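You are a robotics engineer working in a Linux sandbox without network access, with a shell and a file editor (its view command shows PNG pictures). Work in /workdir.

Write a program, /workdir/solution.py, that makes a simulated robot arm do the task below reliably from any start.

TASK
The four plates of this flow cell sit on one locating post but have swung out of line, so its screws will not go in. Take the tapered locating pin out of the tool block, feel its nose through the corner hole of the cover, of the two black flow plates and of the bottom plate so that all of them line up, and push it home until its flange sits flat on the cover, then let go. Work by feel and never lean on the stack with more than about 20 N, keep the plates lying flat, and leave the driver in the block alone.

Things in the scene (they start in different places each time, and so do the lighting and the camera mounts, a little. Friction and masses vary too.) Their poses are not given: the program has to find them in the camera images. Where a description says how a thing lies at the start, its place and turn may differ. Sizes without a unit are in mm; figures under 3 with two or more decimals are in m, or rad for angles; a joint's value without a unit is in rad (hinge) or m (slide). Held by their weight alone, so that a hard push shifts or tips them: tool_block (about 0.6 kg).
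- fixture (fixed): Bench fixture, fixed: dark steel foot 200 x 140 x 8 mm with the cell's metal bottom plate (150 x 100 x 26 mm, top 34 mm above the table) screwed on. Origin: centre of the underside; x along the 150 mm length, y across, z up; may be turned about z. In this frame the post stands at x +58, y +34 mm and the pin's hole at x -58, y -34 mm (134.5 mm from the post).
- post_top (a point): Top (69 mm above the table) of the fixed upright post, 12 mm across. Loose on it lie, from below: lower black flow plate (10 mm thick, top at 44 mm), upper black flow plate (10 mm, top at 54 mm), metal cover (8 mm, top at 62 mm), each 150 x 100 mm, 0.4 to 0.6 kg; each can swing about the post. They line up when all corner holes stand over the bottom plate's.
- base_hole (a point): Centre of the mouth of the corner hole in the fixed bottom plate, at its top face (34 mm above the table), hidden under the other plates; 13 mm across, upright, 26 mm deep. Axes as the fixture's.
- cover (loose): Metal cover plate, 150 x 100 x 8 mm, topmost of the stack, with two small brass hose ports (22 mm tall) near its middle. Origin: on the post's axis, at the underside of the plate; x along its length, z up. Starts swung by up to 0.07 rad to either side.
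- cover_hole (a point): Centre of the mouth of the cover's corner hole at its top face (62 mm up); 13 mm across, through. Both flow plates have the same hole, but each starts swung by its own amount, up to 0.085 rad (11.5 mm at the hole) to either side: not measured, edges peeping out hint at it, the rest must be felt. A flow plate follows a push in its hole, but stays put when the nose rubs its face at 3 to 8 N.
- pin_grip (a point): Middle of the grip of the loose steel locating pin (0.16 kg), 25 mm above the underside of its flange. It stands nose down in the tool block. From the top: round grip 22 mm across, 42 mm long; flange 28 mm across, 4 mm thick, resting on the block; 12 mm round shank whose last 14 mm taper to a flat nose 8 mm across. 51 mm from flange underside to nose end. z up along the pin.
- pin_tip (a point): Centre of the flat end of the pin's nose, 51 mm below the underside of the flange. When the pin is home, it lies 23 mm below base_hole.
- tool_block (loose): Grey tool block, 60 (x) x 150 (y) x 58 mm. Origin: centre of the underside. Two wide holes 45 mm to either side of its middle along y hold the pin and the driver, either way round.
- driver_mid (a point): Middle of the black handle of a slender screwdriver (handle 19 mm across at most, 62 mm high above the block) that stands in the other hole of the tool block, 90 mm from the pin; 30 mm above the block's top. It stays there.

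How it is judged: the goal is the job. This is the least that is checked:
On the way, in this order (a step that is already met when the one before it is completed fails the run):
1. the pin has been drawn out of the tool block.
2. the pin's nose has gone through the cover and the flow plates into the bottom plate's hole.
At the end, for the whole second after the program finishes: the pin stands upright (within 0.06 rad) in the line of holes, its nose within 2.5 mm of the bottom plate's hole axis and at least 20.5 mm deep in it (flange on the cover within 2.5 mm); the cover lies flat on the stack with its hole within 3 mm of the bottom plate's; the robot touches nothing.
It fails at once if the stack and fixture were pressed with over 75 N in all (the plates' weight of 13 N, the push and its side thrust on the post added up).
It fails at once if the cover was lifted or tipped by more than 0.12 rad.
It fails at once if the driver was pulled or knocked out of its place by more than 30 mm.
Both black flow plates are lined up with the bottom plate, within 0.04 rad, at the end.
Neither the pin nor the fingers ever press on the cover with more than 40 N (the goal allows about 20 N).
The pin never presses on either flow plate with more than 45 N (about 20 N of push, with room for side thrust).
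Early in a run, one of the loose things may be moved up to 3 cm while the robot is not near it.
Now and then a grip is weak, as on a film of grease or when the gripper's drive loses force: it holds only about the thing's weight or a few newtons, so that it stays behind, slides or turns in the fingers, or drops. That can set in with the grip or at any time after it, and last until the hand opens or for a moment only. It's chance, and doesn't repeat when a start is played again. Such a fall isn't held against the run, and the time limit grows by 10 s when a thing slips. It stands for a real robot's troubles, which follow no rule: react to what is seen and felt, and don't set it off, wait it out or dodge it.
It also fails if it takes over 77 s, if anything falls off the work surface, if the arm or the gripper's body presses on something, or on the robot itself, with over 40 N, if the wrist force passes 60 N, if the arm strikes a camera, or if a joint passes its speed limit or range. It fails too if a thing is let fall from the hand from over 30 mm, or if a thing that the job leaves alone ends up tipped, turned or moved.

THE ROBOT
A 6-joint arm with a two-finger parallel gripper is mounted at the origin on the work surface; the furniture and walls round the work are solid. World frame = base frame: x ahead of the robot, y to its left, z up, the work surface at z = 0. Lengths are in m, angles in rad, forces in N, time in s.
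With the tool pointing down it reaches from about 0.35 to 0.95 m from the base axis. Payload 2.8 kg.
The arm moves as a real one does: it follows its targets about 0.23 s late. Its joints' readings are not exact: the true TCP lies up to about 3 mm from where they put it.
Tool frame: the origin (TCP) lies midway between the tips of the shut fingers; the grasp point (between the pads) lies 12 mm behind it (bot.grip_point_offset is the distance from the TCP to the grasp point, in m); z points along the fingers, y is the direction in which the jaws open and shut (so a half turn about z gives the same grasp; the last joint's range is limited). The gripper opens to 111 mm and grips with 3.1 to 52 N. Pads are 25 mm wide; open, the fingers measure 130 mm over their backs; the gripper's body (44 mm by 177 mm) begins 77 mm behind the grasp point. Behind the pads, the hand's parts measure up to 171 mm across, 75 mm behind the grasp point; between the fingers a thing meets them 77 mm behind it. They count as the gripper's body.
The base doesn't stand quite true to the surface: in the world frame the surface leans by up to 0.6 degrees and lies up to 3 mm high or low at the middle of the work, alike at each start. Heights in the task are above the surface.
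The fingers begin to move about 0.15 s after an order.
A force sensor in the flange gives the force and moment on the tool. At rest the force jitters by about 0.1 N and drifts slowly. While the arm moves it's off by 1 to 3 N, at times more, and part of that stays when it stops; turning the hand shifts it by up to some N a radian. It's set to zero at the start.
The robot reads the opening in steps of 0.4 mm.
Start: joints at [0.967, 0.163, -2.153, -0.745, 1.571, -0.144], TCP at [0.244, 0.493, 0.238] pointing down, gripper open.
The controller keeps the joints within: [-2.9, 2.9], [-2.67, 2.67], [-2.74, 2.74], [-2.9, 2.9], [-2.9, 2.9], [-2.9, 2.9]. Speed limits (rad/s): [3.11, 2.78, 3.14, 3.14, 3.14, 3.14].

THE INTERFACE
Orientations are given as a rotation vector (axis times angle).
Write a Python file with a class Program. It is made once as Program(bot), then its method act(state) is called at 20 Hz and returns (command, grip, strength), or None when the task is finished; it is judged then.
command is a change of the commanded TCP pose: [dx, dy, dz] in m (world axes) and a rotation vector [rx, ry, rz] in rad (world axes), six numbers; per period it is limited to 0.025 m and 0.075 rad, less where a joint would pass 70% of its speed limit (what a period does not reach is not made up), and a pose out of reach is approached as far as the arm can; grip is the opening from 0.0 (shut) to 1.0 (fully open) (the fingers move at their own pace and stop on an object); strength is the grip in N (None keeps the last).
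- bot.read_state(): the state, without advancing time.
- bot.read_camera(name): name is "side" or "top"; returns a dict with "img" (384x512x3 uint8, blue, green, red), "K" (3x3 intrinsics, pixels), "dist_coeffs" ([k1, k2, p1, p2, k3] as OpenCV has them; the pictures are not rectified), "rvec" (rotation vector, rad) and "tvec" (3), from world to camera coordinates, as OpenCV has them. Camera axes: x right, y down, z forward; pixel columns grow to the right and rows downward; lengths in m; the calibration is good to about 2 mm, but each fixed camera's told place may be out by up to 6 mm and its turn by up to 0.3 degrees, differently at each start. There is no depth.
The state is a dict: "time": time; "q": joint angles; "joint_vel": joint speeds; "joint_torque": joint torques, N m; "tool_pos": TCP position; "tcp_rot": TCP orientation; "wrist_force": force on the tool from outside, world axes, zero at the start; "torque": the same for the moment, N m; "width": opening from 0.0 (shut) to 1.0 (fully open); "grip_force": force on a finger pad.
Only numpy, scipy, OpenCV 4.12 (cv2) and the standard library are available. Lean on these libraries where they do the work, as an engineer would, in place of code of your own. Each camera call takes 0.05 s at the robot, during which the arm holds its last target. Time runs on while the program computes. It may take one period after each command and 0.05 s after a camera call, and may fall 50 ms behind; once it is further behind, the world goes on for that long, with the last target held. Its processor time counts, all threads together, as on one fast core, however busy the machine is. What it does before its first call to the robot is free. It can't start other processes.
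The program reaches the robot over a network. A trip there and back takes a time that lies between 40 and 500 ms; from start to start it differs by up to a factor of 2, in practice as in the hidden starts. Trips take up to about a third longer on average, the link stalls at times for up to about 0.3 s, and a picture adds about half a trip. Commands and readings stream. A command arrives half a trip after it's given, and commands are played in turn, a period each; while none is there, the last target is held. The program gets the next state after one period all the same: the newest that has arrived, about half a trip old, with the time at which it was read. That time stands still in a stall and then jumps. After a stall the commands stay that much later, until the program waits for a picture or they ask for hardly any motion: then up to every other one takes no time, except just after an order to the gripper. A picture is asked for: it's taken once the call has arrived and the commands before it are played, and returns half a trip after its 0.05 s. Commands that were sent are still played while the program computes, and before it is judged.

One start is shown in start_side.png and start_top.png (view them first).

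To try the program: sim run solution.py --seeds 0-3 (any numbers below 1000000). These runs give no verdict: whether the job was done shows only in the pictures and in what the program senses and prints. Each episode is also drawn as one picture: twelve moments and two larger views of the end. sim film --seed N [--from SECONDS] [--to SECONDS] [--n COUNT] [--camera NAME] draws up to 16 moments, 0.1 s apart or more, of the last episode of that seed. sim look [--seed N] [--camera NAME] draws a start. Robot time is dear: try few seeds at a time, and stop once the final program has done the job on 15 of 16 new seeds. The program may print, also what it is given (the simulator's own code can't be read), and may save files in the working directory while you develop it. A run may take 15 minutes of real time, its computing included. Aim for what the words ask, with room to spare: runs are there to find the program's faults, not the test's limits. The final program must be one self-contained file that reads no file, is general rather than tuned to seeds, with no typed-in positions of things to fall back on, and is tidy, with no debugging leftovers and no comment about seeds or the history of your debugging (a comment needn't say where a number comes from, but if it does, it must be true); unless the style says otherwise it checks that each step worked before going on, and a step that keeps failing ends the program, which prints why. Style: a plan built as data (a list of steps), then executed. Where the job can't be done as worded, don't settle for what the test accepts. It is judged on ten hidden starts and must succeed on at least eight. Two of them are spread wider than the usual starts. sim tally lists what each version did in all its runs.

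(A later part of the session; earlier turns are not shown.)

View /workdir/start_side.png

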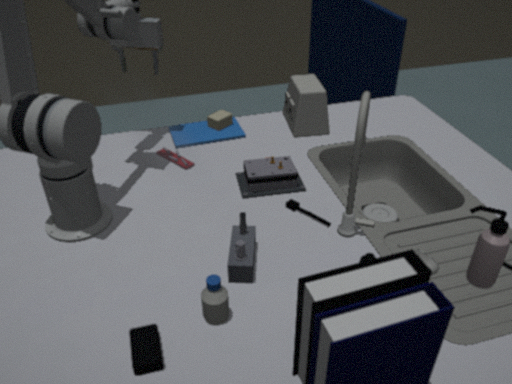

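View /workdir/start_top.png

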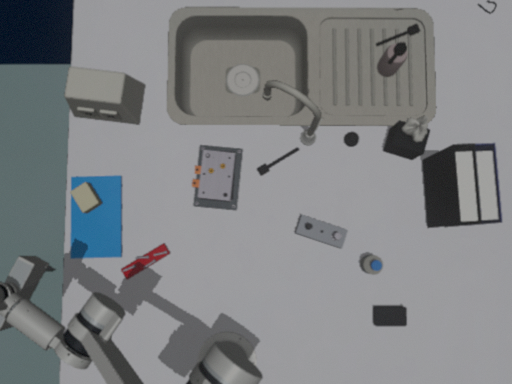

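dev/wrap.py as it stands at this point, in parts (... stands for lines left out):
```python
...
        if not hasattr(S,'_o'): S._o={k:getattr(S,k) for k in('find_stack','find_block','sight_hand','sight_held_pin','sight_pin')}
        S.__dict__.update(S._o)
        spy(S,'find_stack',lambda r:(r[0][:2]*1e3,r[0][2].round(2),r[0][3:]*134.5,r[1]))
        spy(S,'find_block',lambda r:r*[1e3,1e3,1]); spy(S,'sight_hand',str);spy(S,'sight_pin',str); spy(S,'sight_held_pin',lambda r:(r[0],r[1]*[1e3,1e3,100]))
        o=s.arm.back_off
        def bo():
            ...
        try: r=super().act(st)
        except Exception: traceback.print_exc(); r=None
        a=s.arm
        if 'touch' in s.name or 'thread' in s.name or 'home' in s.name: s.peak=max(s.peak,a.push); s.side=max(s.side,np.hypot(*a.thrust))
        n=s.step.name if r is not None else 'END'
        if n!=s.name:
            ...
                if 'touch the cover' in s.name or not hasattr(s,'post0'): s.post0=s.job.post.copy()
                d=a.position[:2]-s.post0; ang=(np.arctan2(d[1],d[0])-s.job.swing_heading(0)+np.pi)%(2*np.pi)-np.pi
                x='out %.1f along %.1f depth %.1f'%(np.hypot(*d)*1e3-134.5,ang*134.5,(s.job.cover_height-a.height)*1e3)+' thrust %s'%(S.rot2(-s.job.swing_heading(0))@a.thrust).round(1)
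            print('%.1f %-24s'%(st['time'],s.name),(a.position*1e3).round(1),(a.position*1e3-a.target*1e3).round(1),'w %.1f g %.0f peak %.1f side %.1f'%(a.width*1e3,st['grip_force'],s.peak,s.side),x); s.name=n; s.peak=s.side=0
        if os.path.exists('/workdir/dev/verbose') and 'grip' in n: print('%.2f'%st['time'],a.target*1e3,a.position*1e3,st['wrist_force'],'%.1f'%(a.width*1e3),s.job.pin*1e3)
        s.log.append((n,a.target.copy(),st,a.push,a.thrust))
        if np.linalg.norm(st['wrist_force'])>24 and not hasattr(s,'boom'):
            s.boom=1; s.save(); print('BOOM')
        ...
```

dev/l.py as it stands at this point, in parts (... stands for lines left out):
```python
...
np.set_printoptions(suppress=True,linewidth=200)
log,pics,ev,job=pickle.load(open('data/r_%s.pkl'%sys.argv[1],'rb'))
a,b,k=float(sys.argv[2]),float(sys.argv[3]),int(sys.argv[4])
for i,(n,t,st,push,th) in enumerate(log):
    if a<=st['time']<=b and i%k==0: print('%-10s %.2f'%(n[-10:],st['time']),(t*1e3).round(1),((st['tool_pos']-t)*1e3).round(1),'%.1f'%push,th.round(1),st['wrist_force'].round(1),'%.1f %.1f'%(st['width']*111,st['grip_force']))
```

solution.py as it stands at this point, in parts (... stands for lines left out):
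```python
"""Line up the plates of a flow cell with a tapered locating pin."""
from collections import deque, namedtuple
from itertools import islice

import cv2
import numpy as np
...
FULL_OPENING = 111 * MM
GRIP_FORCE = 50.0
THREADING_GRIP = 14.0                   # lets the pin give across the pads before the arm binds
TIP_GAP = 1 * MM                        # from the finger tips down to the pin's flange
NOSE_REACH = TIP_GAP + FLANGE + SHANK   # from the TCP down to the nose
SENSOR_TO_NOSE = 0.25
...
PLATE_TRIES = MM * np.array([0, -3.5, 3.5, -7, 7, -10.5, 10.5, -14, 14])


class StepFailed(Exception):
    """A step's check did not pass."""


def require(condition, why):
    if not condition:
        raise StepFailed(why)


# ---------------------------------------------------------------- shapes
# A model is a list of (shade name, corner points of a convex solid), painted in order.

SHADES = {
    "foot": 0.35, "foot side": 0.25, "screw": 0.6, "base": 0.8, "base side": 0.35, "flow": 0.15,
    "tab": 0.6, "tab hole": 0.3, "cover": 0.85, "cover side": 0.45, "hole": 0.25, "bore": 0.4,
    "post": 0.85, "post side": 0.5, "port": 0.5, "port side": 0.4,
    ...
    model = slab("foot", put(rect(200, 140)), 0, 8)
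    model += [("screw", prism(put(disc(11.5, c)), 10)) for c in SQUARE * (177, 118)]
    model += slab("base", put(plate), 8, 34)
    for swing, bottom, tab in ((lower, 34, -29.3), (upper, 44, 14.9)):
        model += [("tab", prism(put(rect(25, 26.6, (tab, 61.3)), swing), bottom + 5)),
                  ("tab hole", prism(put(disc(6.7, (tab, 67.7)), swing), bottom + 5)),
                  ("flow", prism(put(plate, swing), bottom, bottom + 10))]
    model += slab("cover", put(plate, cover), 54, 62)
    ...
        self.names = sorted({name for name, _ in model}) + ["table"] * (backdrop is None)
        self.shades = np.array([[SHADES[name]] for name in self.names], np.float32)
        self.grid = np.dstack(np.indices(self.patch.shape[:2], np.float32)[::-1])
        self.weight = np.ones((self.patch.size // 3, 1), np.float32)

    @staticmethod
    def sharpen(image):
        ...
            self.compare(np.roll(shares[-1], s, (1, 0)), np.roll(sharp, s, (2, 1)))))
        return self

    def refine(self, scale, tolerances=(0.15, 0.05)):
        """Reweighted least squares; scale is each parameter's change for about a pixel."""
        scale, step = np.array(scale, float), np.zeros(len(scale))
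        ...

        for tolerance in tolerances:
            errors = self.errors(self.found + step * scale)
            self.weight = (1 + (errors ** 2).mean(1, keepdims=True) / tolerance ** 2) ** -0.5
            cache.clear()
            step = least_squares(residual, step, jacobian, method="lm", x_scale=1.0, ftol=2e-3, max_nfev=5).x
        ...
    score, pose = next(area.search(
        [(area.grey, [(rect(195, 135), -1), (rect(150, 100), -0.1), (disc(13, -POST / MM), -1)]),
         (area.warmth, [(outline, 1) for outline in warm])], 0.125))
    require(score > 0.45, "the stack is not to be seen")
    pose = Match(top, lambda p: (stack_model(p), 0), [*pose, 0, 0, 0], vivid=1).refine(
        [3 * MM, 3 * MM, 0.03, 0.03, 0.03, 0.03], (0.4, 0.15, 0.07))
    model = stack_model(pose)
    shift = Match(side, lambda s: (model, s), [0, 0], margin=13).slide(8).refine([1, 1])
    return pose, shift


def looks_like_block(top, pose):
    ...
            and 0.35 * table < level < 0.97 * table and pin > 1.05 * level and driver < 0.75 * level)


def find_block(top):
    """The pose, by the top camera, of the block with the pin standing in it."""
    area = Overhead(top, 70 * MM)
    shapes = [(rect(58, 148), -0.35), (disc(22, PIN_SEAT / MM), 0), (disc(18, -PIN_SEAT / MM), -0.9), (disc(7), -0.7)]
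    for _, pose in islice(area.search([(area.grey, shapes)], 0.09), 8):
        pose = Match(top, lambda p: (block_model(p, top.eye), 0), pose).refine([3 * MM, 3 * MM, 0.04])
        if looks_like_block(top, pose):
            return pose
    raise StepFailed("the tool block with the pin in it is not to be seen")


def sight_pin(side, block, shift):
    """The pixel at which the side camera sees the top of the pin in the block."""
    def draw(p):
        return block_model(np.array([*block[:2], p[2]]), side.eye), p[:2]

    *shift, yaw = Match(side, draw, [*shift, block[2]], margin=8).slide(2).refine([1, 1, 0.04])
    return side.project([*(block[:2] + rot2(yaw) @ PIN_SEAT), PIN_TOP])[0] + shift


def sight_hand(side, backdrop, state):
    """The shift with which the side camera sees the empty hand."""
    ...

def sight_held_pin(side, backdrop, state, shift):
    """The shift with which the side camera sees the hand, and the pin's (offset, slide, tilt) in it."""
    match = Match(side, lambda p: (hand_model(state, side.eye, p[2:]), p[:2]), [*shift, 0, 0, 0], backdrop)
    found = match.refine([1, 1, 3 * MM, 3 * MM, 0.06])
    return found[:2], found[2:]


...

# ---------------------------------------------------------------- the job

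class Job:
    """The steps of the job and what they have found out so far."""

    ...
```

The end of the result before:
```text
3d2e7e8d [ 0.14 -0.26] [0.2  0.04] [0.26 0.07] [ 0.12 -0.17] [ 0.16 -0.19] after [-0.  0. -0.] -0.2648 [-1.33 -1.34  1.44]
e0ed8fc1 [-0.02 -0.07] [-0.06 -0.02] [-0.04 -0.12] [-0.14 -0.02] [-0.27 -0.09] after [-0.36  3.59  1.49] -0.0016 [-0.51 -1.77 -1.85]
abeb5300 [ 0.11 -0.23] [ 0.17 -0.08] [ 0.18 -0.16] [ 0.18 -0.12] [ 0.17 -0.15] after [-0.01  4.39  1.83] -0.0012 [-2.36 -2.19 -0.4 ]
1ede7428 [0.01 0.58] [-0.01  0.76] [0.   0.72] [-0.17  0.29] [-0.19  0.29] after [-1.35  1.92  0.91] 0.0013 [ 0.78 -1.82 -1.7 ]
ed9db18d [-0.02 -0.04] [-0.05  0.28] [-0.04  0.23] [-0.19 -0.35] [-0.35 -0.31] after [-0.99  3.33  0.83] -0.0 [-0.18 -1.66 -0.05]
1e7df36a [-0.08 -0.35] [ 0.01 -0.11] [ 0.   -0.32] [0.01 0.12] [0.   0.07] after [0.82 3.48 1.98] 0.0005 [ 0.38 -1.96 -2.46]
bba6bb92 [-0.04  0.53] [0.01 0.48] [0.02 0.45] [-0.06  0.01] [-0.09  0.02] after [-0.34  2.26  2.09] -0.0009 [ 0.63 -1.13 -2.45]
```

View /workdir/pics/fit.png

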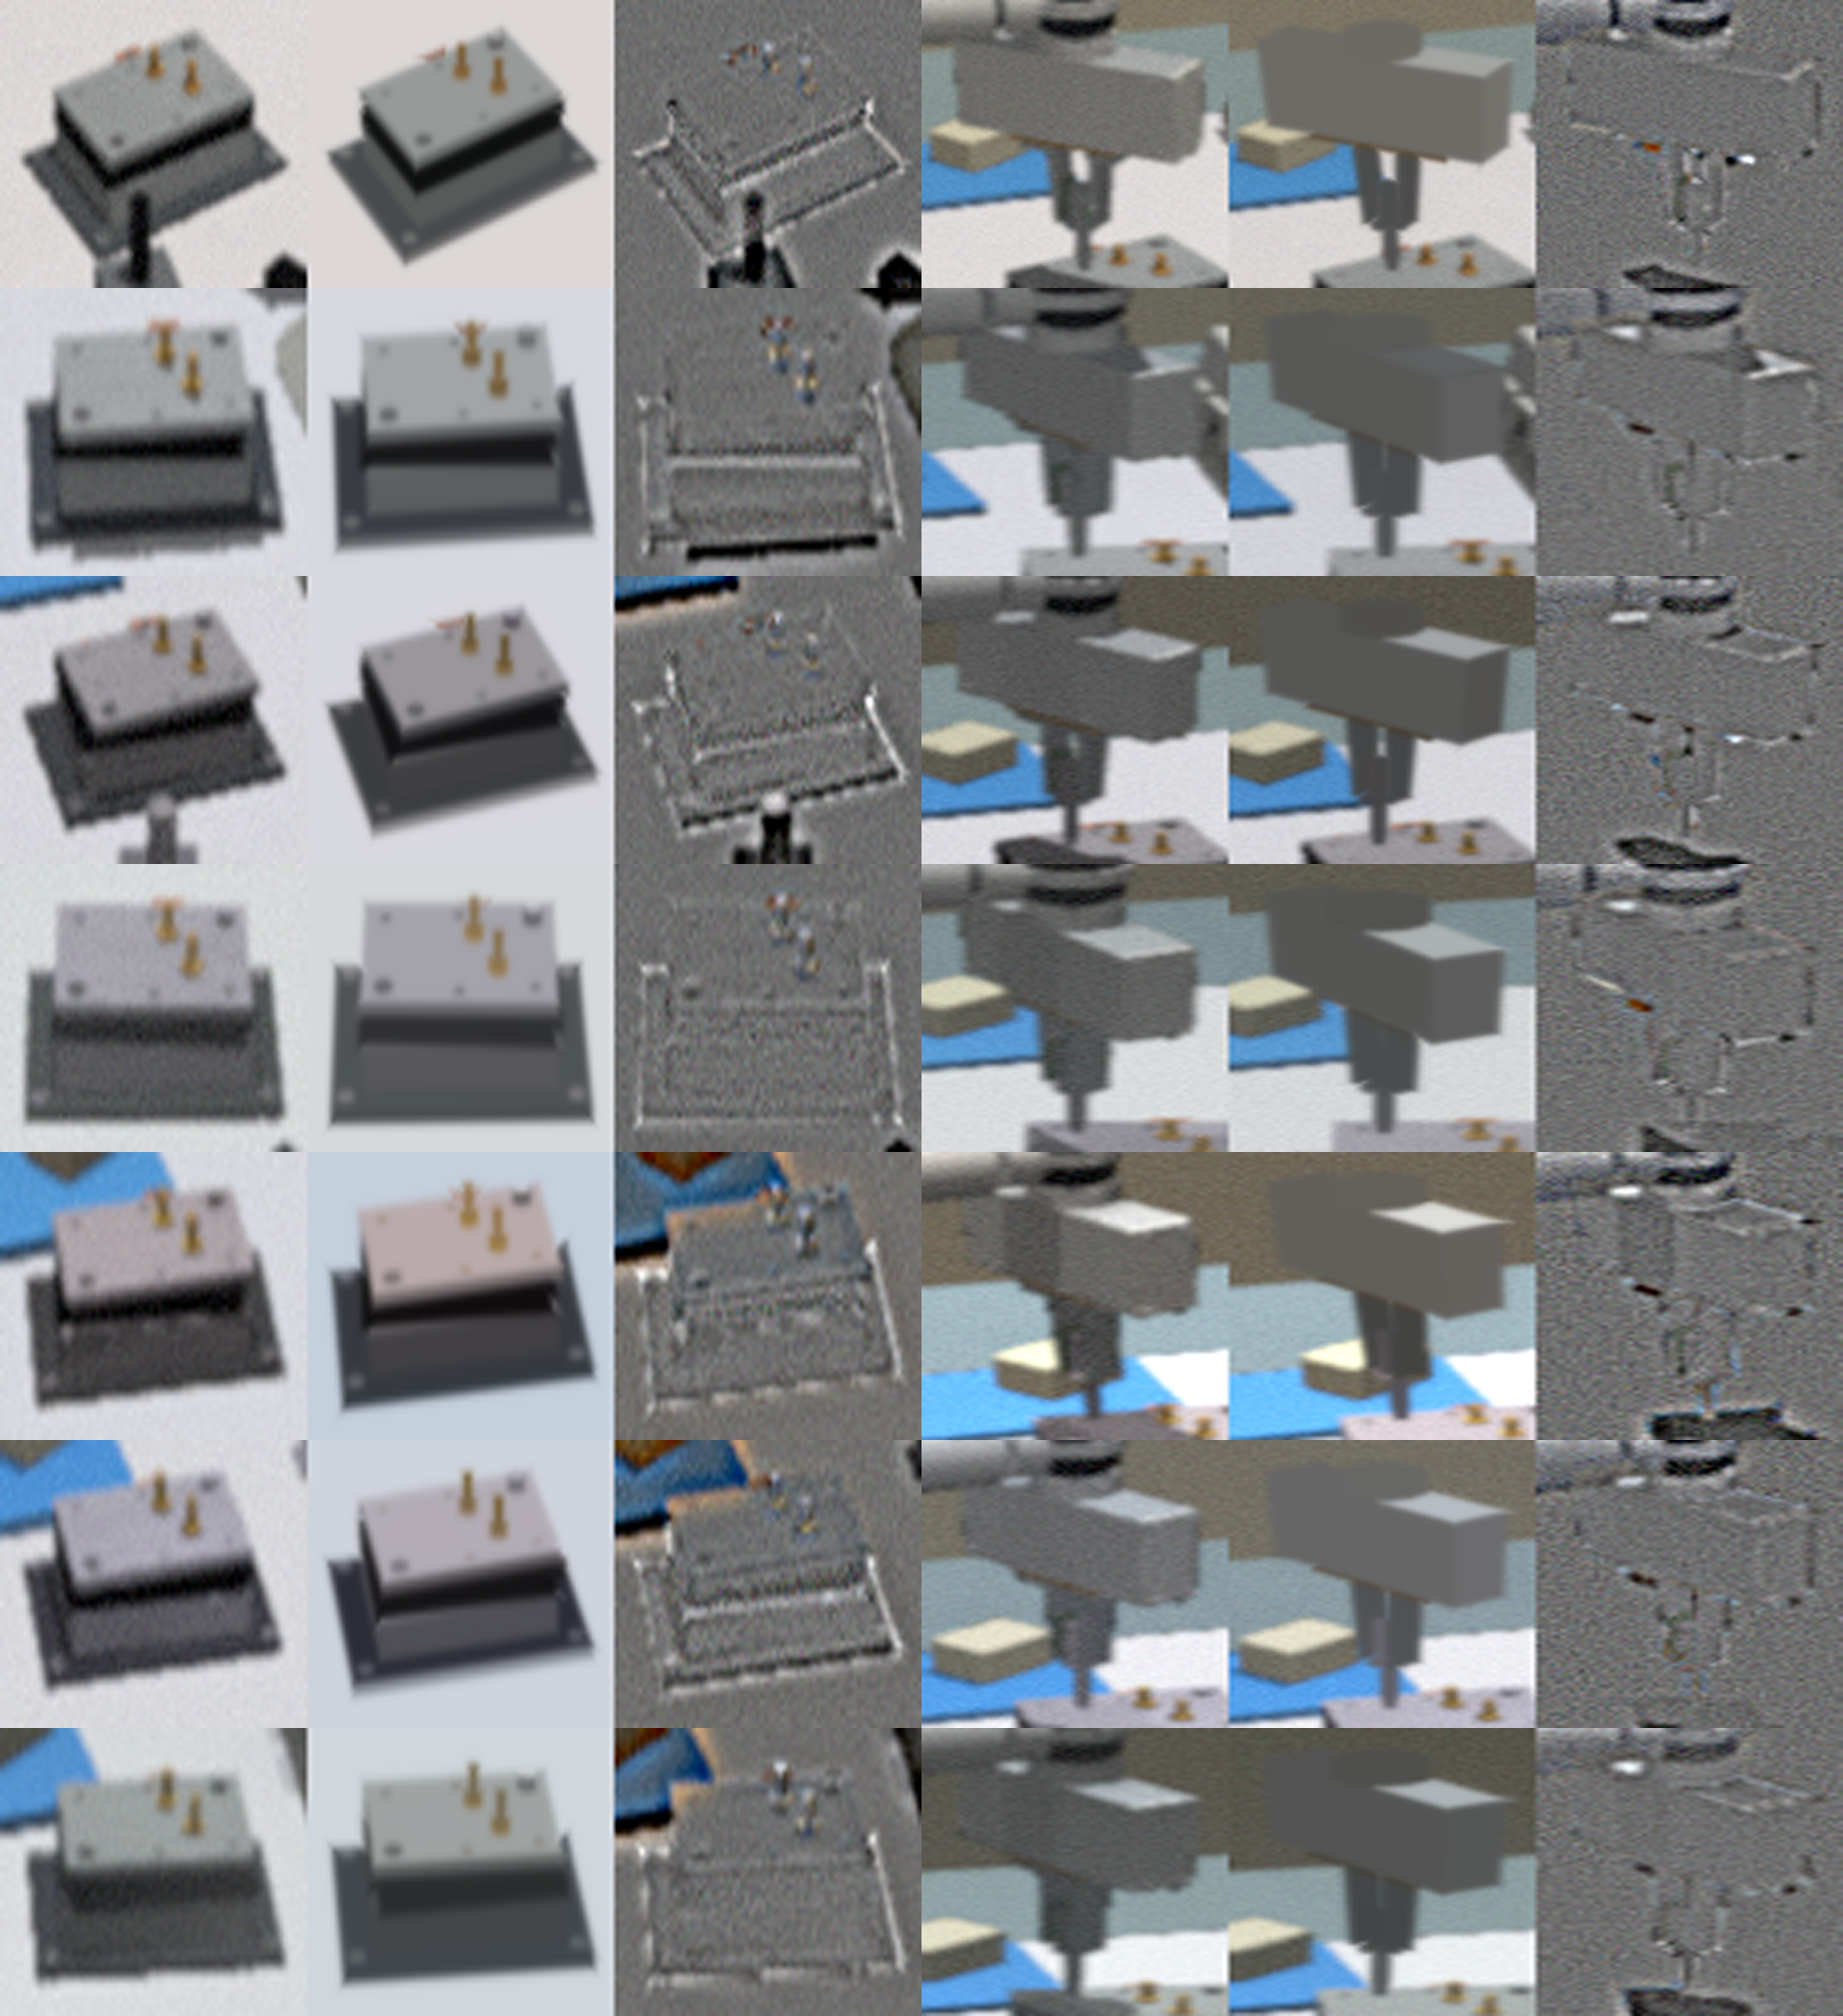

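```bash
cd /workdir; python3 - <<'E'
s=open('solution.py').read()
def between(a,b,new):
    global s
    i=s.index(a); j=s.index(b,i) if b else len(s); s=s[:i]+new+s[j:]
def rep(a,b):
    global s
    assert a in s,a; s=s.replace(a,b)
rep("((lower, 34, -29.3), (upper, 44, 14.9))","((lower, 34, -29.6), (upper, 44, 14.3))")
rep("rect(25, 26.6, (tab, 61.3))","rect(25, 25.6, (tab, 60.8))"); rep("(tab, 67.7)","(tab, 66.7)")
between("class StepFailed","# ------",'''class StepFailed(Exception):
    """A step's check did not pass; remedy names an entry of REMEDIES, if anything can be done."""

    def __init__(self, why, remedy=None):
        super().__init__(why)
        self.remedy = remedy


def require(condition, why, remedy=None):
    if not condition:
        raise StepFailed(why, remedy)


''')
rep('''        self.weight = np.ones((self.patch.size // 3, 1), np.float32)
''','''        self.mask = self.weight = np.ones((self.patch.size // 3, 1), np.float32)
''')
rep("self.weight = (1 + (errors","self.weight = self.mask * (1 + (errors")
rep('''    def refine(self''','''    def choose(self, index, values):
        """Tries these values of one parameter and keeps the best."""
        def cost(value):
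            self.found[index] = value
            return self.cost(self.errors(self.found))

        self.found[index] = min(values, key=cost)
        return self

    def focus(self, name):
        """From here on, only this face and its rim count."""
        model, shift = self.draw(self.found)
        outline = self.view.project(dict(model)[name]) + shift - self.corner
        mask = cv2.fillConvexPoly(np.zeros(self.patch.shape[:2], np.float32), np.round(outline).astype(np.int32), 1)
        self.mask = self.weight = cv2.dilate(mask, None, iterations=2).reshape(-1, 1)
        return self

    def refine(self''')
rep('''    shift = Match(side, lambda s: (model, s), [0, 0], margin=13).slide(8).refine([1, 1])
    return pose, shift
''','''    match = Match(side, lambda s: (model, s), [0, 0], margin=13)
    match.slide(8).refine([1, 1], (0.15,))
    return pose, match.focus("cover").refine([1, 1])
''')
rep('require(score > 0.45, "the stack is not to be seen")','require(score > 0.45, "the stack is not to be seen", "survey again")')
between("def find_block(top)","def sight_pin",'''def find_block(top):
    """The pose, by the top camera, of the block with the pin standing in it; else None."""
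    area = Overhead(top, 70 * MM)
    shapes = [(rect(58, 148), -0.35), (disc(22, PIN_SEAT / MM), 0),
              (disc(18, -PIN_SEAT / MM), -0.9), (disc(7), -0.7)]
    for score, pose in area.search([(area.grey, shapes)], 0.09):
        if score < 0.44:
            break
        pose = Match(top, lambda p: (block_model(p, top.eye), 0), pose).refine([3 * MM, 3 * MM, 0.04])
        if looks_like_block(top, pose):
            return pose
    return None


''')
rep("from itertools import islice\n","")
between("    match = Match(side, lambda p: (hand_model(state, side.eye, p[2:])","    return found[:2]",'''    def draw(p):
        return hand_model(state, side.eye, p[2:]), p[:2]

    match = Match(side, draw, [*shift, 0, 24 * MM, 0], backdrop)
    match.choose(3, np.arange(0, 36, 4) * MM).choose(4, np.arange(-4, 5) * 0.08)
    found = match.refine([1, 1, 3 * MM, 3 * MM, 0.06])
''')
between("class Job:",None,'''Plate = namedtuple("Plate", "name swing depth thickness")   # swing: its index in the stack's pose


class Job:
    """The steps of the job, and what they have found out so far."""

    def __init__(self, bot, arm):
        self.bot, self.arm = bot, arm
        self.lookout = arm.target.copy(), arm.turn
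        self.holding = False
        self.tip_gap = TIP_GAP

    def look(self, camera, count=1):
        return View([self.bot.read_camera(camera) for _ in range(count)])

    def swing_heading(self, swing):
        """The direction from the post to the hole of a plate with this swing."""
        return self.stack[2] + swing + np.arctan2(-POST[1], -POST[0])

    def check_hold(self):
        """Called in every period."""
        if self.holding and self.arm.width < 12 * MM:
            self.holding = False
            raise StepFailed("the pin has slipped out of the fingers", "look again")

    def withdraw(self):
        """Goes back to where the arm started, out of the cameras' way."""
        yield from self.arm.move_to_height(CARRY_HEIGHT)
        place, turn = self.lookout
        yield from self.arm.move(place, turn=turn, tolerance=3 * MM)

    def find_stack(self):
        self.overview, self.backdrop = self.look("top"), self.look("side", 2)
        self.stack, self.stack_shift = find_stack(self.overview, self.backdrop)
        # The jaws shut along the holes' path, so that the pads bear the push on the plates squarely.
        self.work_turn = pointing_down((self.swing_heading(0) + np.pi / 2) % np.pi - np.pi)
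        yield

    def find_pin(self):
        top, side = self.look("top"), self.look("side", 2)
        block = find_block(top)
        require(block is not None, "the block with the pin in it is not to be seen", "look again")
        self.block, self.pin_pixel = block, sight_pin(side, block, self.stack_shift)
        self.backdrop = side
        yield

    def touch_pin(self):
        """Places the pin against the hand in the side view, and feels its top to fix the distance."""
        arm = self.arm
        rough = self.block[:2] + rot2(self.block[2]) @ PIN_SEAT
        arm.opening = 8 * MM
        yield from arm.move(np.append(rough, PIN_TOP + 0.045), turn=self.work_turn)
        yield from arm.wait(0.9)
        arm.align()
        side = self.look("side", 2)
        moved = np.linalg.norm(sight_pin(side, self.block, self.stack_shift) - self.pin_pixel)
        again = np.linalg.norm(rough - self.last_seen) < 1.5 * MM
        self.last_seen = rough
        require(moved < 0.7 or again, "the block has moved", "look again")
        self.hand_shift = sight_hand(side, self.backdrop, arm.state)
        pin = side.on_plane(self.pin_pixel - self.hand_shift, PIN_TOP)
        require(np.linalg.norm(pin[:2] - rough) < 25 * MM, "the two cameras disagree on the pin", "look again")
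        yield from arm.move(pin + 6 * MM * UP, 0.06, tolerance=1.5 * MM)
        top = yield from arm.touch(PIN_TOP - 9 * MM)
        require(top is not None, "the pin's top was not felt", "look again")
        self.pin = side.on_plane(self.pin_pixel - self.hand_shift, top)

    def grip_pin(self):
        """Grips with the finger tips just over the flange, so that the pin can't be pushed up."""
        arm = self.arm
        arm.strength = GRIP_FORCE
        yield from arm.move(np.append(self.pin[:2], max(self.pin[2] + 5 * MM, arm.target[2])), turn=self.work_turn)
        yield from arm.set_jaws(64 * MM)
        yield from arm.move(self.pin - (GRIP_LENGTH - self.tip_gap) * UP, 0.08, tolerance=1.2 * MM)
        yield from arm.set_jaws(0.0)
        if abs(arm.width - 28 * MM) < 2 * MM:
            self.tip_gap += MM
        require(abs(arm.width - 22 * MM) < 2 * MM, "the fingers did not close on the pin's grip", "feel again")
        self.holding = True

    def inspect_hold(self):
        arm = self.arm
        self.hand_shift, self.hold = sight_held_pin(self.look("side", 2), self.backdrop, arm.state, self.hand_shift)
        offset, slide, tilt = self.hold
        require(abs(offset) < 7 * MM and slide < 2.5 * MM and abs(tilt) < 0.07,
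                "the pin has shifted in the fingers", "grip again")
        require(arm.state["grip_force"] > 0.3 * GRIP_FORCE, "the grip has gone weak", "grip again")

    def draw_pin(self):
        yield from self.arm.move_to_height(CARRY_HEIGHT, speed=0.11, tolerance=2 * MM)
        self.inspect_hold()

    def put_pin_back(self):
        """Stands the pin in the block again, upright however it lies in the fingers."""
        arm = self.arm
        turn = arm.turn * Rotation.from_rotvec([0, -self.hold[2], 0])
        mouth = self.pin - (GRIP_LENGTH + FLANGE) * UP - turn.apply(held_point(NOSE_REACH * UP, self.hold))
        yield from arm.move_to_height(CARRY_HEIGHT)
        yield from arm.move(np.append(mouth[:2], CARRY_HEIGHT), turn=turn)
        yield from arm.move(mouth + 6 * MM * UP, 0.12, tolerance=MM)
        arm.tare()
        for place in mouth[:2] + 1.5 * COVER_TRIES[:7]:
            yield from arm.steer(place)
            yield from arm.sink(mouth[2] - SHANK + 6 * MM, 18 * MM, 8, mouth[2] - 5 * MM)
            if arm.height < mouth[2] - SHANK / 2:
                return
            yield from arm.back_off()
        raise StepFailed("the pin would not go back into the block")

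    def hole_seen(self, height):
        """The cover's hole in the arm's coordinates, given the height of the cover's face."""
        post = self.stack[:2] + rot2(self.stack[2]) @ POST
        hole = post + SWING_RADIUS * heading(self.swing_heading(self.stack[3]))
        pixel = self.backdrop.project([*hole, COVER_TOP])[0] + self.stack_shift
        return self.backdrop.on_plane(pixel - self.hand_shift, height)[:2]

    def touch_cover(self):
        """Feels the cover's height beside its hole, which fixes the distance from the side camera."""
        arm = self.arm
        outward = heading(self.swing_heading(self.stack[3]))
        face = COVER_TOP + self.pin[2] - PIN_TOP
        spot = self.hole_seen(face) - 17 * MM * outward
        yield from arm.move_to_height(CARRY_HEIGHT)
        yield from arm.move(np.append(spot, CARRY_HEIGHT))
        yield from arm.move_to_height(face + NOSE_REACH + 0.035, tolerance=1.2 * MM)
        self.inspect_hold()
        nose = Rotation.from_rotvec(arm.state["tcp_rot"]).apply(held_point(NOSE_REACH * UP, self.hold))
        yield from arm.move_to_height(face + NOSE_REACH + 4 * MM, speed=0.06, tolerance=1.5 * MM)
        self.cover_height = yield from arm.touch(face + NOSE_REACH - 7 * MM)
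        require(self.cover_height is not None, "the cover was not felt", "aim again")
        # From here on, places are those of the TCP that put the nose there.
        self.post = self.hole_seen(self.cover_height - NOSE_REACH) - nose[:2] - SWING_RADIUS * outward

    def reseat_pin(self, face):
        """Pushes a pin that has slid down back up to the finger tips, against what it stands on."""
        arm = self.arm
        strength, arm.strength = arm.strength, LIGHTEST_GRIP
        yield from arm.wait(0.3)
        yield from arm.sink(face, 4 * MM, 11)
        arm.strength = strength

    def renew_grip(self, face):
        """Opens and shuts the hand on the pin while the plates round its nose hold it up."""
        yield from self.arm.sink(face + 0.3 * MM, 3.5 * MM, 4)
        yield from self.arm.set_jaws(28 * MM)
        yield from self.arm.set_jaws(0.0)
        yield from self.arm.back_off()

    def places_to_try(self, plate, swing):
        if plate.depth == 0:
            away = self.post - self.backdrop.eye[:2]
            hole = self.post + SWING_RADIUS * heading(self.swing_heading(swing))
            return hole + COVER_TRIES @ rot2(np.arctan2(away[1], away[0])).T
        swings = swing + PLATE_TRIES / SWING_RADIUS
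        return self.post + SWING_RADIUS * heading(self.swing_heading(swings[np.abs(swings) < 0.11])).T

    def thread(self, plate):
        """Swings the plates above to this plate's hole, finds it by feel, and goes down into it."""
        arm = self.arm
        swing = 0.0 if plate.swing is None else self.stack[plate.swing]
        outward = heading(self.swing_heading(swing))
        face = self.cover_height - plate.depth
        floor = face - plate.thickness + 2 * MM
        for place in self.places_to_try(plate, swing):
            if plate.depth and arm.state["grip_force"] < 0.4 * THREADING_GRIP:
                yield from self.renew_grip(face)
            yield from arm.steer(place)
            through = yield from arm.sink(floor, 7 * MM, 9, face - 1.5 * MM)
            if arm.height > face + 1.2 * MM:
                yield from self.reseat_pin(face)
                through = yield from arm.sink(floor, 7 * MM, 9, face - 1.5 * MM)
            if arm.height < face - 2.5 * MM:
                break
            yield from arm.back_off()
        else:
            raise StepFailed(f"the hole of the {plate.name} was not found", "aim again" if plate.depth == 0 else None)
        for _ in range(3):
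            if through:
                break
            thrust = arm.thrust
            if np.linalg.norm(thrust) > 5:
                yield from arm.back_off()
                yield from arm.steer(arm.position[:2] + MM * thrust / np.linalg.norm(thrust))
            else:
                yield from self.reseat_pin(floor)
            through = yield from arm.sink(floor, 7 * MM, 12)
        require(through, f"the pin stuck in the {plate.name}")
        # Where a flow plate's hole turned up says more about that plate than about the post.
        self.post += (place - self.post - SWING_RADIUS * outward) * (0.3 if plate.depth else 1)
        self.post += outward * np.clip(0.5 * arm.thrust @ outward, -1, 1) * MM
        arm.strength = THREADING_GRIP

    def push_home(self):
        arm = self.arm
        home = self.cover_height - SHANK
        stopped = not (yield from arm.sink(home - 4 * MM, 3 * MM, np.clip(arm.push + 4, 7, 12)))
        require(stopped and arm.height < home + MM, "the flange did not come down on the cover", "push again")
        arm.target[2] = arm.position[2]

    def ease(self):
        yield from self.arm.back_off()

    def let_go(self):
        arm = self.arm
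        self.holding = False
        yield from arm.set_jaws(50 * MM)
        require(arm.width > 40 * MM, "the hand did not open", "let go again")
        yield from arm.move_to_height(arm.target[2] + 0.07, speed=0.1, tolerance=5 * MM)


Step = namedtuple("Step", "name action arguments", defaults=[()])

PLAN = [
    Step("find the stack", Job.find_stack),
    Step("find the pin", Job.find_pin),
    Step("touch the pin", Job.touch_pin),
    Step("grip the pin", Job.grip_pin),
    Step("draw the pin", Job.draw_pin),
    Step("touch the cover", Job.touch_cover),
    Step("thread the cover", Job.thread, [Plate("cover", 3, 0, 8 * MM)]),
    Step("thread the upper plate", Job.thread, [Plate("upper plate", 4, 8 * MM, 10 * MM)]),
    Step("thread the lower plate", Job.thread, [Plate("lower plate", 5, 18 * MM, 10 * MM)]),
    Step("thread the bottom plate", Job.thread, [Plate("bottom plate", None, 28 * MM, 22 * MM)]),
    Step("push home", Job.push_home),
    Step("let go", Job.let_go),
]

WITHDRAW = Step("withdraw", Job.withdraw)
LET_GO = Step("let go in the block", Job.let_go)
PUT_BACK = Step("put the pin back", Job.put_pin_back)

# For each remedy: the steps to take first, and the step of the plan to go on from.
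REMEDIES = {
    "survey again": ([], "find the stack"),
    "look again": ([WITHDRAW], "find the pin"),
    "feel again": ([LET_GO], "touch the pin"),
    "grip again": ([PUT_BACK, LET_GO], "grip the pin"),
    "aim again": ([], "touch the cover"),
    "push again": ([Step("ease off", Job.ease)], "push home"),
    "let go again": ([], "let go"),
}
TRIES_PER_STEP = 3


class Program:
    def __init__(self, bot):
        self.arm = Arm(bot.read_state())
        self.job = Job(bot, self.arm)
        self.progress = self.execute(PLAN)

    def execute(self, plan):
        names = [step.name for step in plan]
        queue, failures = deque(plan), Counter()
        while queue:
            self.step = step = queue.popleft()
            try:
                for _ in step.action(self.job, *step.arguments):
                    yield
                    self.job.check_hold()
            except StepFailed as failure:
                failures[step.name] += 1
                if failure.remedy is None or failures[step.name] >= TRIES_PER_STEP:
                    print(f"Stopped at '{step.name}': {failure}.")
                    return
                print(f"'{step.name}': {failure}; will {failure.remedy}.")
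                first, resume = REMEDIES[failure.remedy]
                queue = deque(first + plan[names.index(resume):])
        print("The pin is home.")

    def act(self, state):
        self.arm.sense(state)
        if next(self.progress, "finished") == "finished":
            return None
        return self.arm.command()
''')
rep("        self.tip_gap = TIP_GAP\n","        self.tip_gap = TIP_GAP\n        self.last_seen = np.full(2, np.inf)\n")
rep("import deque,","import Counter, deque,")
rep("TIP_GAP = 1 * MM ","LIGHTEST_GRIP = 3.1\nCARRY_HEIGHT = 0.2                      # of the TCP; the pin's nose then clears the driver\nTIP_GAP = 1 * MM ")
open('solution.py','w').write(s)
s=open('dev/wrap.py').read()
rep("lambda r:r*[1e3,1e3,1]","lambda r:r if r is None else r*[1e3,1e3,1]")
rep("'touch' in s.name or 'thread'","'touch' in s.name or 'back' in s.name or 'thread'")
rep("print('%.1f %-24s'%(st['time'],s.name),(a.position*1e3).round(1),(a.position*1e3-a.target*1e3).round(1),","print('%.1f %-24s'%(st['time'],s.name),")
rep("        s.log.append(","        if s.job.holding and abs(st['grip_force']-a.strength)>.35*a.strength and abs(st['grip_force']-getattr(s,'lg',0))>3 and a.strength==getattr(s,'ls',0) : print('    GRIP %.2f %.1f w %.1f'%(st['time'],st['grip_force'],a.width*1e3))\n        s.lg=st['grip_force']; s.ls=s.log[-8][5] if len(s.log)>8 else 0\n        s.log.append(")
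rep("a.push,a.thrust))","a.push,a.thrust,a.strength))")
open('dev/wrap.py','w').write(s)
E
sed -i 's/(n,t,st,push,th)/(n,t,st,push,th,*_)/' dev/l.py; rm dev/after; sim run dev/wrap.py --seeds 8-15 > o1.txt;  grep -v "^    0.[0-9] \|drawn\|printed\|let go  " o1.txt | cut -c1-150
```

```text
seed 8: ran (41.39 s, 0.51 s of it while the program computed)
  peaks (forces smoothed over 0.04 s; joint_speed as a share of its limit): {'wrist_N': 12.94, 'joint_speed': 0.43}
    id 8dc07fc8
        find_stack (array([619.82,  59.23]), np.float64(0.17), array([-1.12, -3.71, -1.95]), array([1.46, 2.41]))
        find_block [ 362.   -274.79    2.76]
        sight_pin [209.19 246.28]
    1.1 find the pin             w 111.0 g 0 peak 0.0 side 0.0 
        sight_pin [209.08 246.37]
        sight_hand [0.91 2.72]
    8.4 touch the pin            w 8.0 g 0 peak 10.2 side 2.3 
    11.5 grip the pin             w 21.2 g 50 peak 0.0 side 0.0 
        sight_held_pin (array([1.13, 2.46]), array([ 1.63, -1.09,  2.25]))
    13.4 draw the pin             w 21.2 g 50 peak 0.0 side 0.0 
        sight_held_pin (array([1.48, 2.66]), array([ 0.92, -1.32,  2.45]))
        GRIP 17.93 32.0 w 21.2
        GRIP 17.98 22.0 w 21.6
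    20.0 touch the cover          w 21.6 g 21 peak 4.1 side 0.8 out -15.9 along 1.3 depth -1.0 thrust [0. 0.]
    23.7 thread the cover         w 21.6 g 21 peak 1.1 side 0.2 out 0.4 along -1.0 depth 5.6 thrust [-0.  0.]
    28.0 thread the upper plate   w 21.6 g 14 peak 1.1 side 0.8 out 0.1 along -3.6 depth 15.8 thrust [-0.   0.5]
    31.7 thread the lower plate   w 21.6 g 14 peak 1.5 side 1.8 out -0.1 along -1.3 depth 25.7 thrust [0.  0.5]
    36.7 thread the bottom plate  w 21.6 g 14 peak 2.4 side 2.2 out 0.2 along 0.3 depth 47.5 thrust [-0.6  1.4]
    38.1 push home                w 21.6 g 14 peak 7.3 side 1.6 out -0.1 along 0.6 depth 51.1 thrust [ 0.6 -0.9]
    The pin is home.
seed 9: ran (40.61 s, 0.57 s of it while the program computed)
  peaks (forces smoothed over 0.04 s; joint_speed as a share of its limit): {'wrist_N': 13.07, 'joint_speed': 0.36}
    id 4b34c55e
        find_stack (array([490.31,  35.23]), np.float64(0.16), array([ 5.17, -7.49, 10.78]), array([-4.57,  1.14]))
        find_block [ 454.39 -150.28    0.1 ]
        sight_pin [230.64 191.42]
    1.4 find the pin             w 111.0 g 0 peak 0.0 side 0.0 
        sight_pin [230.78 191.33]
        sight_hand [-2.31  0.52]
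    8.4 touch the pin            w 8.0 g 0 peak 9.5 side 1.5 
    11.5 grip the pin             w 21.2 g 50 peak 0.0 side 0.0 
        sight_held_pin (array([-2.19,  0.4 ]), array([ 0.79, -1.8 , -0.24]))
    13.4 draw the pin             w 21.2 g 50 peak 0.0 side 0.0 
        sight_held_pin (array([-2.27,  0.69]), array([ 0.66, -1.84, -1.36]))
    18.7 touch the cover          w 21.2 g 50 peak 9.6 side 1.4 out -14.3 along 5.3 depth -1.8 thrust [ 0. -0.]
    22.4 thread the cover         w 21.2 g 50 peak 1.1 side 0.7 out 0.0 along 5.3 depth 5.5 thrust [0.5 0.4]
    26.3 thread the upper plate   w 21.6 g 14 peak 1.5 side 1.1 out 0.2 along -7.5 depth 15.7 thrust [1.  0.4]
    29.9 thread the lower plate   w 21.6 g 14 peak 1.7 side 2.3 out 0.6 along 11.0 depth 25.6 thrust [0.5 0.7]
    36.1 thread the bottom plate  w 21.6 g 14 peak 3.4 side 6.4 out 0.7 along 0.6 depth 47.6 thrust [2.  6.1]
    37.5 push home                w 21.6 g 14 peak 7.7 side 6.4 out 0.6 along 0.8 depth 50.5 thrust [4.2 4.1]
    The pin is home.
seed 10: ran (39.43 s, 0.45 s of it while the program computed)
  peaks (forces smoothed over 0.04 s; joint_speed as a share of its limit): {'wrist_N': 15.59, 'joint_speed': 0.33}
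    id 8214a5e0
        find_stack (array([548.9 , 129.48]), np.float64(-0.21), array([ 7.81, -3.1 ,  8.01]), array([-1.07, -0.47]))
        find_block [ 530.43 -190.49    0.24]
        sight_pin [269.21 197.95]
    1.1 find the pin             w 111.0 g 0 peak 0.0 side 0.0 
        sight_pin [269.21 197.83]
        sight_hand [-1.37 -1.45]
    8.0 touch the pin            w 8.0 g 0 peak 7.1 side 1.3 
    10.9 grip the pin             w 21.2 g 50 peak 0.0 side 0.0 
        sight_held_pin (array([-1.34, -1.55]), array([ 0.25, -1.65,  1.13]))
    12.7 draw the pin             w 21.2 g 50 peak 0.0 side 0.0 
        sight_held_pin (array([-1.1 , -1.22]), array([-0.31, -2.83,  0.28]))
    18.3 touch the cover          w 21.2 g 50 peak 8.6 side 1.5 out -14.8 along 11.2 depth -1.6 thrust [-0.1  0. ]
    22.3 thread the cover         w 21.2 g 50 peak 1.1 side 0.2 out 0.1 along 7.7 depth 5.6 thrust [-0. -0.]
    26.6 thread the upper plate   w 21.6 g 14 peak 1.0 side 0.7 out 0.1 along -3.0 depth 15.5 thrust [0.1 0.5]
    30.1 thread the lower plate   w 21.6 g 14 peak 1.9 side 2.3 out -0.4 along 8.4 depth 25.7 thrust [0. 0.]
    35.1 thread the bottom plate  w 21.6 g 14 peak 2.0 side 2.3 out 0.3 along -0.1 depth 47.5 thrust [-0.4  1.7]
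    36.4 push home                w 21.6 g 14 peak 8.5 side 2.0 out 0.0 along -0.0 depth 50.8 thrust [1.7 0.9]
    The pin is home.
seed 11: ran (38.46 s, 0.71 s of it while the program computed)
  peaks (forces smoothed over 0.04 s; joint_speed as a share of its limit): {'wrist_N': 11.38, 'joint_speed': 0.4}
    id ccceb5e4
        find_stack (array([605.56,  50.58]), np.float64(-0.29), array([ 5.46,  1.02, -6.77]), array([ 2.49, -1.17]))
        find_block [ 390.2 -198.1   -0.2]
        sight_pin [227.92 208.94]
    1.4 find the pin             w 111.0 g 0 peak 0.0 side 0.0 
        sight_pin [227.9  208.91]
        sight_hand [-0.16 -0.71]
    8.3 touch the pin            w 8.0 g 0 peak 9.8 side 2.1 
    11.4 grip the pin             w 21.2 g 50 peak 0.0 side 0.0 
        sight_held_pin (array([-0.05, -1.09]), array([ 0.7 , -1.16, -1.36]))
    13.2 draw the pin             w 21.2 g 50 peak 0.0 side 0.0 
        sight_held_pin (array([-0.25, -0.85]), array([ 0.4 , -0.75, -1.23]))
    19.0 touch the cover          w 21.2 g 50 peak 8.5 side 1.4 out -14.0 along 7.7 depth -1.4 thrust [-0. -0.]
    22.9 thread the cover         w 21.2 g 50 peak 1.1 side 0.2 out 0.1 along 5.4 depth 5.5 thrust [ 0. -0.]
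    26.3 thread the upper plate   w 21.6 g 14 peak 1.8 side 0.7 out 0.0 along 1.1 depth 15.7 thrust [-0.6 -0.3]
    29.3 thread the lower plate   w 21.6 g 14 peak 3.0 side 2.0 out -0.3 along -6.9 depth 25.7 thrust [-0.8 -1.7]
    34.2 thread the bottom plate  w 21.6 g 14 peak 2.8 side 2.7 out -0.7 along 0.2 depth 47.8 thrust [-0.5 -1.6]
    35.5 push home                w 21.6 g 14 peak 7.1 side 3.1 out -1.0 along 0.2 depth 50.9 thrust [ 1.7 -2.7]
    The pin is home.
seed 12: ran (40.72 s, 0.68 s of it while the program computed)
  peaks (forces smoothed over 0.04 s; joint_speed as a share of its limit): {'wrist_N': 13.96, 'joint_speed': 0.33}
    id c83f249e
        find_stack (array([591.82,  53.52]), np.float64(-0.2), array([-0.89,  1.99, -7.55]), array([-2.41,  1.8 ]))
        find_block [ 534.88 -270.74   -0.61]
        sight_pin [285.45 216.55]
    1.2 find the pin             w 111.0 g 0 peak 0.0 side 0.0 
        sight_pin [285.38 216.5 ]
        sight_hand [-2.76  0.53]
    8.6 touch the pin            w 8.0 g 0 peak 6.8 side 1.3 
    11.6 grip the pin             w 21.2 g 50 peak 0.0 side 0.0 
        sight_held_pin (array([-2.82,  0.42]), array([ 0.61, -0.7 , -0.08]))
    13.3 draw the pin             w 21.2 g 50 peak 0.0 side 0.0 
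        sight_held_pin (array([-2.49,  0.9 ]), array([ 0.93, -1.75, -1.45]))
    19.0 touch the cover          w 21.2 g 50 peak 8.4 side 1.3 out -14.7 along 3.5 depth -1.2 thrust [ 0.1 -0.1]
    22.8 thread the cover         w 21.2 g 50 peak 0.6 side 0.3 out 0.1 along -1.0 depth 5.5 thrust [-0.1 -0. ]
    26.5 thread the upper plate   w 21.6 g 14 peak 1.2 side 0.9 out -0.2 along 2.2 depth 15.6 thrust [-0. -0.]
    31.0 thread the lower plate   w 21.6 g 14 peak 0.8 side 1.8 out 0.0 along -7.6 depth 25.5 thrust [0.4 1.5]
    36.2 thread the bottom plate  w 21.6 g 14 peak 2.3 side 3.0 out 0.2 along 0.2 depth 47.7 thrust [-0.1  1.2]
    37.6 push home                w 21.6 g 14 peak 7.3 side 1.9 out -0.2 along 0.2 depth 50.8 thrust [1.8 0.4]
    The pin is home.
seed 13: ran (40.48 s, 0.7 s of it while the program computed)
  peaks (forces smoothed over 0.04 s; joint_speed as a share of its limit): {'wrist_N': 15.88, 'joint_speed': 0.35}
    id 6fef7f41
        find_stack (array([565.25, 212.82]), np.float64(-0.14), array([ -2.12,   7.98, -11.16]), array([-2.1 ,  1.41]))
        find_block [ 529.51 -255.01   -3.04]
        sight_pin [281.76 232.65]
    1.3 find the pin             w 111.0 g 0 peak 0.0 side 0.0 
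        sight_pin [281.91 232.8 ]
        sight_hand [-1.07  0.58]
    9.0 touch the pin            w 8.0 g 0 peak 9.2 side 1.9 
    11.8 grip the pin             w 21.2 g 50 peak 0.0 side 0.0 
        sight_held_pin (array([-0.87,  0.31]), array([ 0.81, -1.61, -0.25]))
    13.6 draw the pin             w 21.2 g 50 peak 0.0 side 0.0 
        sight_held_pin (array([-0.48,  0.32]), array([-0.08, -1.35,  1.6 ]))
    20.0 touch the cover          w 21.2 g 50 peak 7.7 side 1.2 out -16.6 along 1.7 depth -1.2 thrust [-0.1  0. ]
    24.0 thread the cover         w 21.2 g 50 peak 1.3 side 0.6 out 0.1 along -2.3 depth 5.5 thrust [-0.5 -0.3]
    27.8 thread the upper plate   w 21.6 g 14 peak 1.7 side 1.4 out -0.6 along 8.2 depth 15.5 thrust [-0.6 -1.3]
    31.2 thread the lower plate   w 21.6 g 14 peak 1.7 side 1.6 out -0.5 along -11.4 depth 25.5 thrust [-0.9  0.1]
    36.2 thread the bottom plate  w 21.6 g 14 peak 4.0 side 6.4 out -1.2 along -0.1 depth 47.8 thrust [-0.5 -6.3]
    37.4 push home                w 21.6 g 14 peak 8.3 side 8.2 out -1.6 along -0.1 depth 50.6 thrust [ 1.8 -8. ]
    The pin is home.
seed 14: ran (64.33 s, 0.94 s of it while the program computed)
  peaks (forces smoothed over 0.04 s; joint_speed as a share of its limit): {'wrist_N': 14.22, 'joint_speed': 0.41}
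    id 4798570d
        find_stack (array([604.  ,  59.78]), np.float64(0.22), array([ 0.6 , -8.76,  6.76]), array([0.7 , 2.97]))
        find_block [ 412.19 -159.09    2.79]
        sight_pin [219.94 214.82]
    1.0 find the stack           w 111.0 g 0 peak 0.0 side 0.0 
    1.6 find the pin             w 111.0 g 0 peak 0.0 side 0.0 
        sight_pin [219.79 214.8 ]
        sight_hand [-0.92  2.21]
    8.6 touch the pin            w 8.0 g 0 peak 10.2 side 1.8 
    11.7 grip the pin             w 21.2 g 50 peak 0.0 side 0.0 
        sight_held_pin (array([-0.92,  2.16]), array([-0.21, -0.48,  1.16]))
    13.5 draw the pin             w 21.2 g 50 peak 0.0 side 0.0 
        sight_held_pin (array([-0.94,  2.2 ]), array([ 0.6 , -0.18, -7.52]))
    'touch the cover': the pin has shifted in the fingers; will grip again.
    16.1 touch the cover          w 21.2 g 50 peak 1.0 side 0.4 
    30.7 put the pin back         w 21.2 g 50 peak 8.2 side 1.8 
    32.4 let go in the block      w 49.9 g 0 peak 0.0 side 0.0 
    35.4 grip the pin             w 21.2 g 50 peak 0.0 side 0.0 
        GRIP 35.52 11.8 w 21.6
        GRIP 35.58 6.0 w 22.0
        sight_held_pin (array([-0.92,  2.16]), array([0.36, 0.96, 1.08]))
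    37.2 draw the pin             w 21.2 g 50 peak 0.0 side 0.0 
        sight_held_pin (array([-0.95,  2.2 ]), array([-0.44,  0.59, -3.11]))
    42.7 touch the cover          w 21.2 g 50 peak 9.4 side 1.5 out -15.2 along -0.7 depth -1.1 thrust [ 0. -0.]
    46.6 thread the cover         w 21.2 g 50 peak 0.9 side 0.2 out 0.0 along 0.5 depth 5.6 thrust [-0.   0.1]
    50.7 thread the upper plate   w 21.6 g 14 peak 6.5 side 2.0 out -0.0 along -8.8 depth 15.7 thrust [0.4 0.1]
    54.2 thread the lower plate   w 21.6 g 14 peak 1.1 side 2.3 out -0.1 along 7.3 depth 25.6 thrust [0.  0.3]
    60.0 thread the bottom plate  w 21.6 g 14 peak 2.3 side 3.1 out 0.2 along -0.1 depth 47.6 thrust [0.7 1.2]
    61.3 push home                w 21.6 g 14 peak 8.8 side 3.5 out 0.1 along 0.1 depth 50.8 thrust [ 3.1 -1.7]
    The pin is home.
seed 15: ran (43.31 s, 0.71 s of it while the program computed)
  peaks (forces smoothed over 0.04 s; joint_speed as a share of its limit): {'wrist_N': 13.3, 'joint_speed': 0.43}
    id 3aeb8610
        find_stack (array([586.2 , 119.08]), np.float64(-0.27), array([ 7.19,  9.  , -2.39]), array([0.55, 2.12]))
        find_block [ 381.52 -313.65   -3.2 ]
        sight_pin [229.35 261.1 ]
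    1.4 find the pin             w 111.0 g 0 peak 0.0 side 0.0 
        sight_pin [229.41 261.05]
        sight_hand [-1.1  1.7]
    9.2 touch the pin            w 8.0 g 0 peak 12.8 side 3.1 
    12.4 grip the pin             w 21.2 g 50 peak 0.0 side 0.0 
        sight_held_pin (array([-1.02,  1.45]), array([-0.38, -0.86, -0.23]))
    14.2 draw the pin             w 21.2 g 50 peak 0.0 side 0.0 
        sight_held_pin (array([-0.24,  1.57]), array([-0.78, -1.07,  1.73]))
    20.6 touch the cover          w 21.2 g 50 peak 8.1 side 1.7 out -16.0 along 12.4 depth -1.1 thrust [ 0. -0.]
    24.4 thread the cover         w 21.2 g 50 peak 1.1 side 0.3 out 0.1 along 7.0 depth 5.6 thrust [-0.   0.1]
    27.6 thread the upper plate   w 22.0 g 3 peak 11.2 side 1.8 out -0.1 along 9.0 depth 15.5 thrust [-0.1 -0.3]
        GRIP 28.58 0.0 w 24.3
        MISS 29.2 out 0.3 along 9.0 depth 18.11  [-0.13 -0.54]
    33.6 thread the lower plate   w 21.6 g 14 peak 5.2 side 2.1 out 0.0 along -2.9 depth 25.8 thrust [-0.4  1.5]
    38.9 thread the bottom plate  w 21.6 g 14 peak 3.0 side 2.8 out -0.3 along 0.3 depth 47.6 thrust [0.2 1.8]
    40.2 push home                w 21.6 g 14 peak 8.9 side 3.2 out -0.4 along 0.3 depth 50.9 thrust [2.8 1.6]
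    The pin is home.
8 run
```

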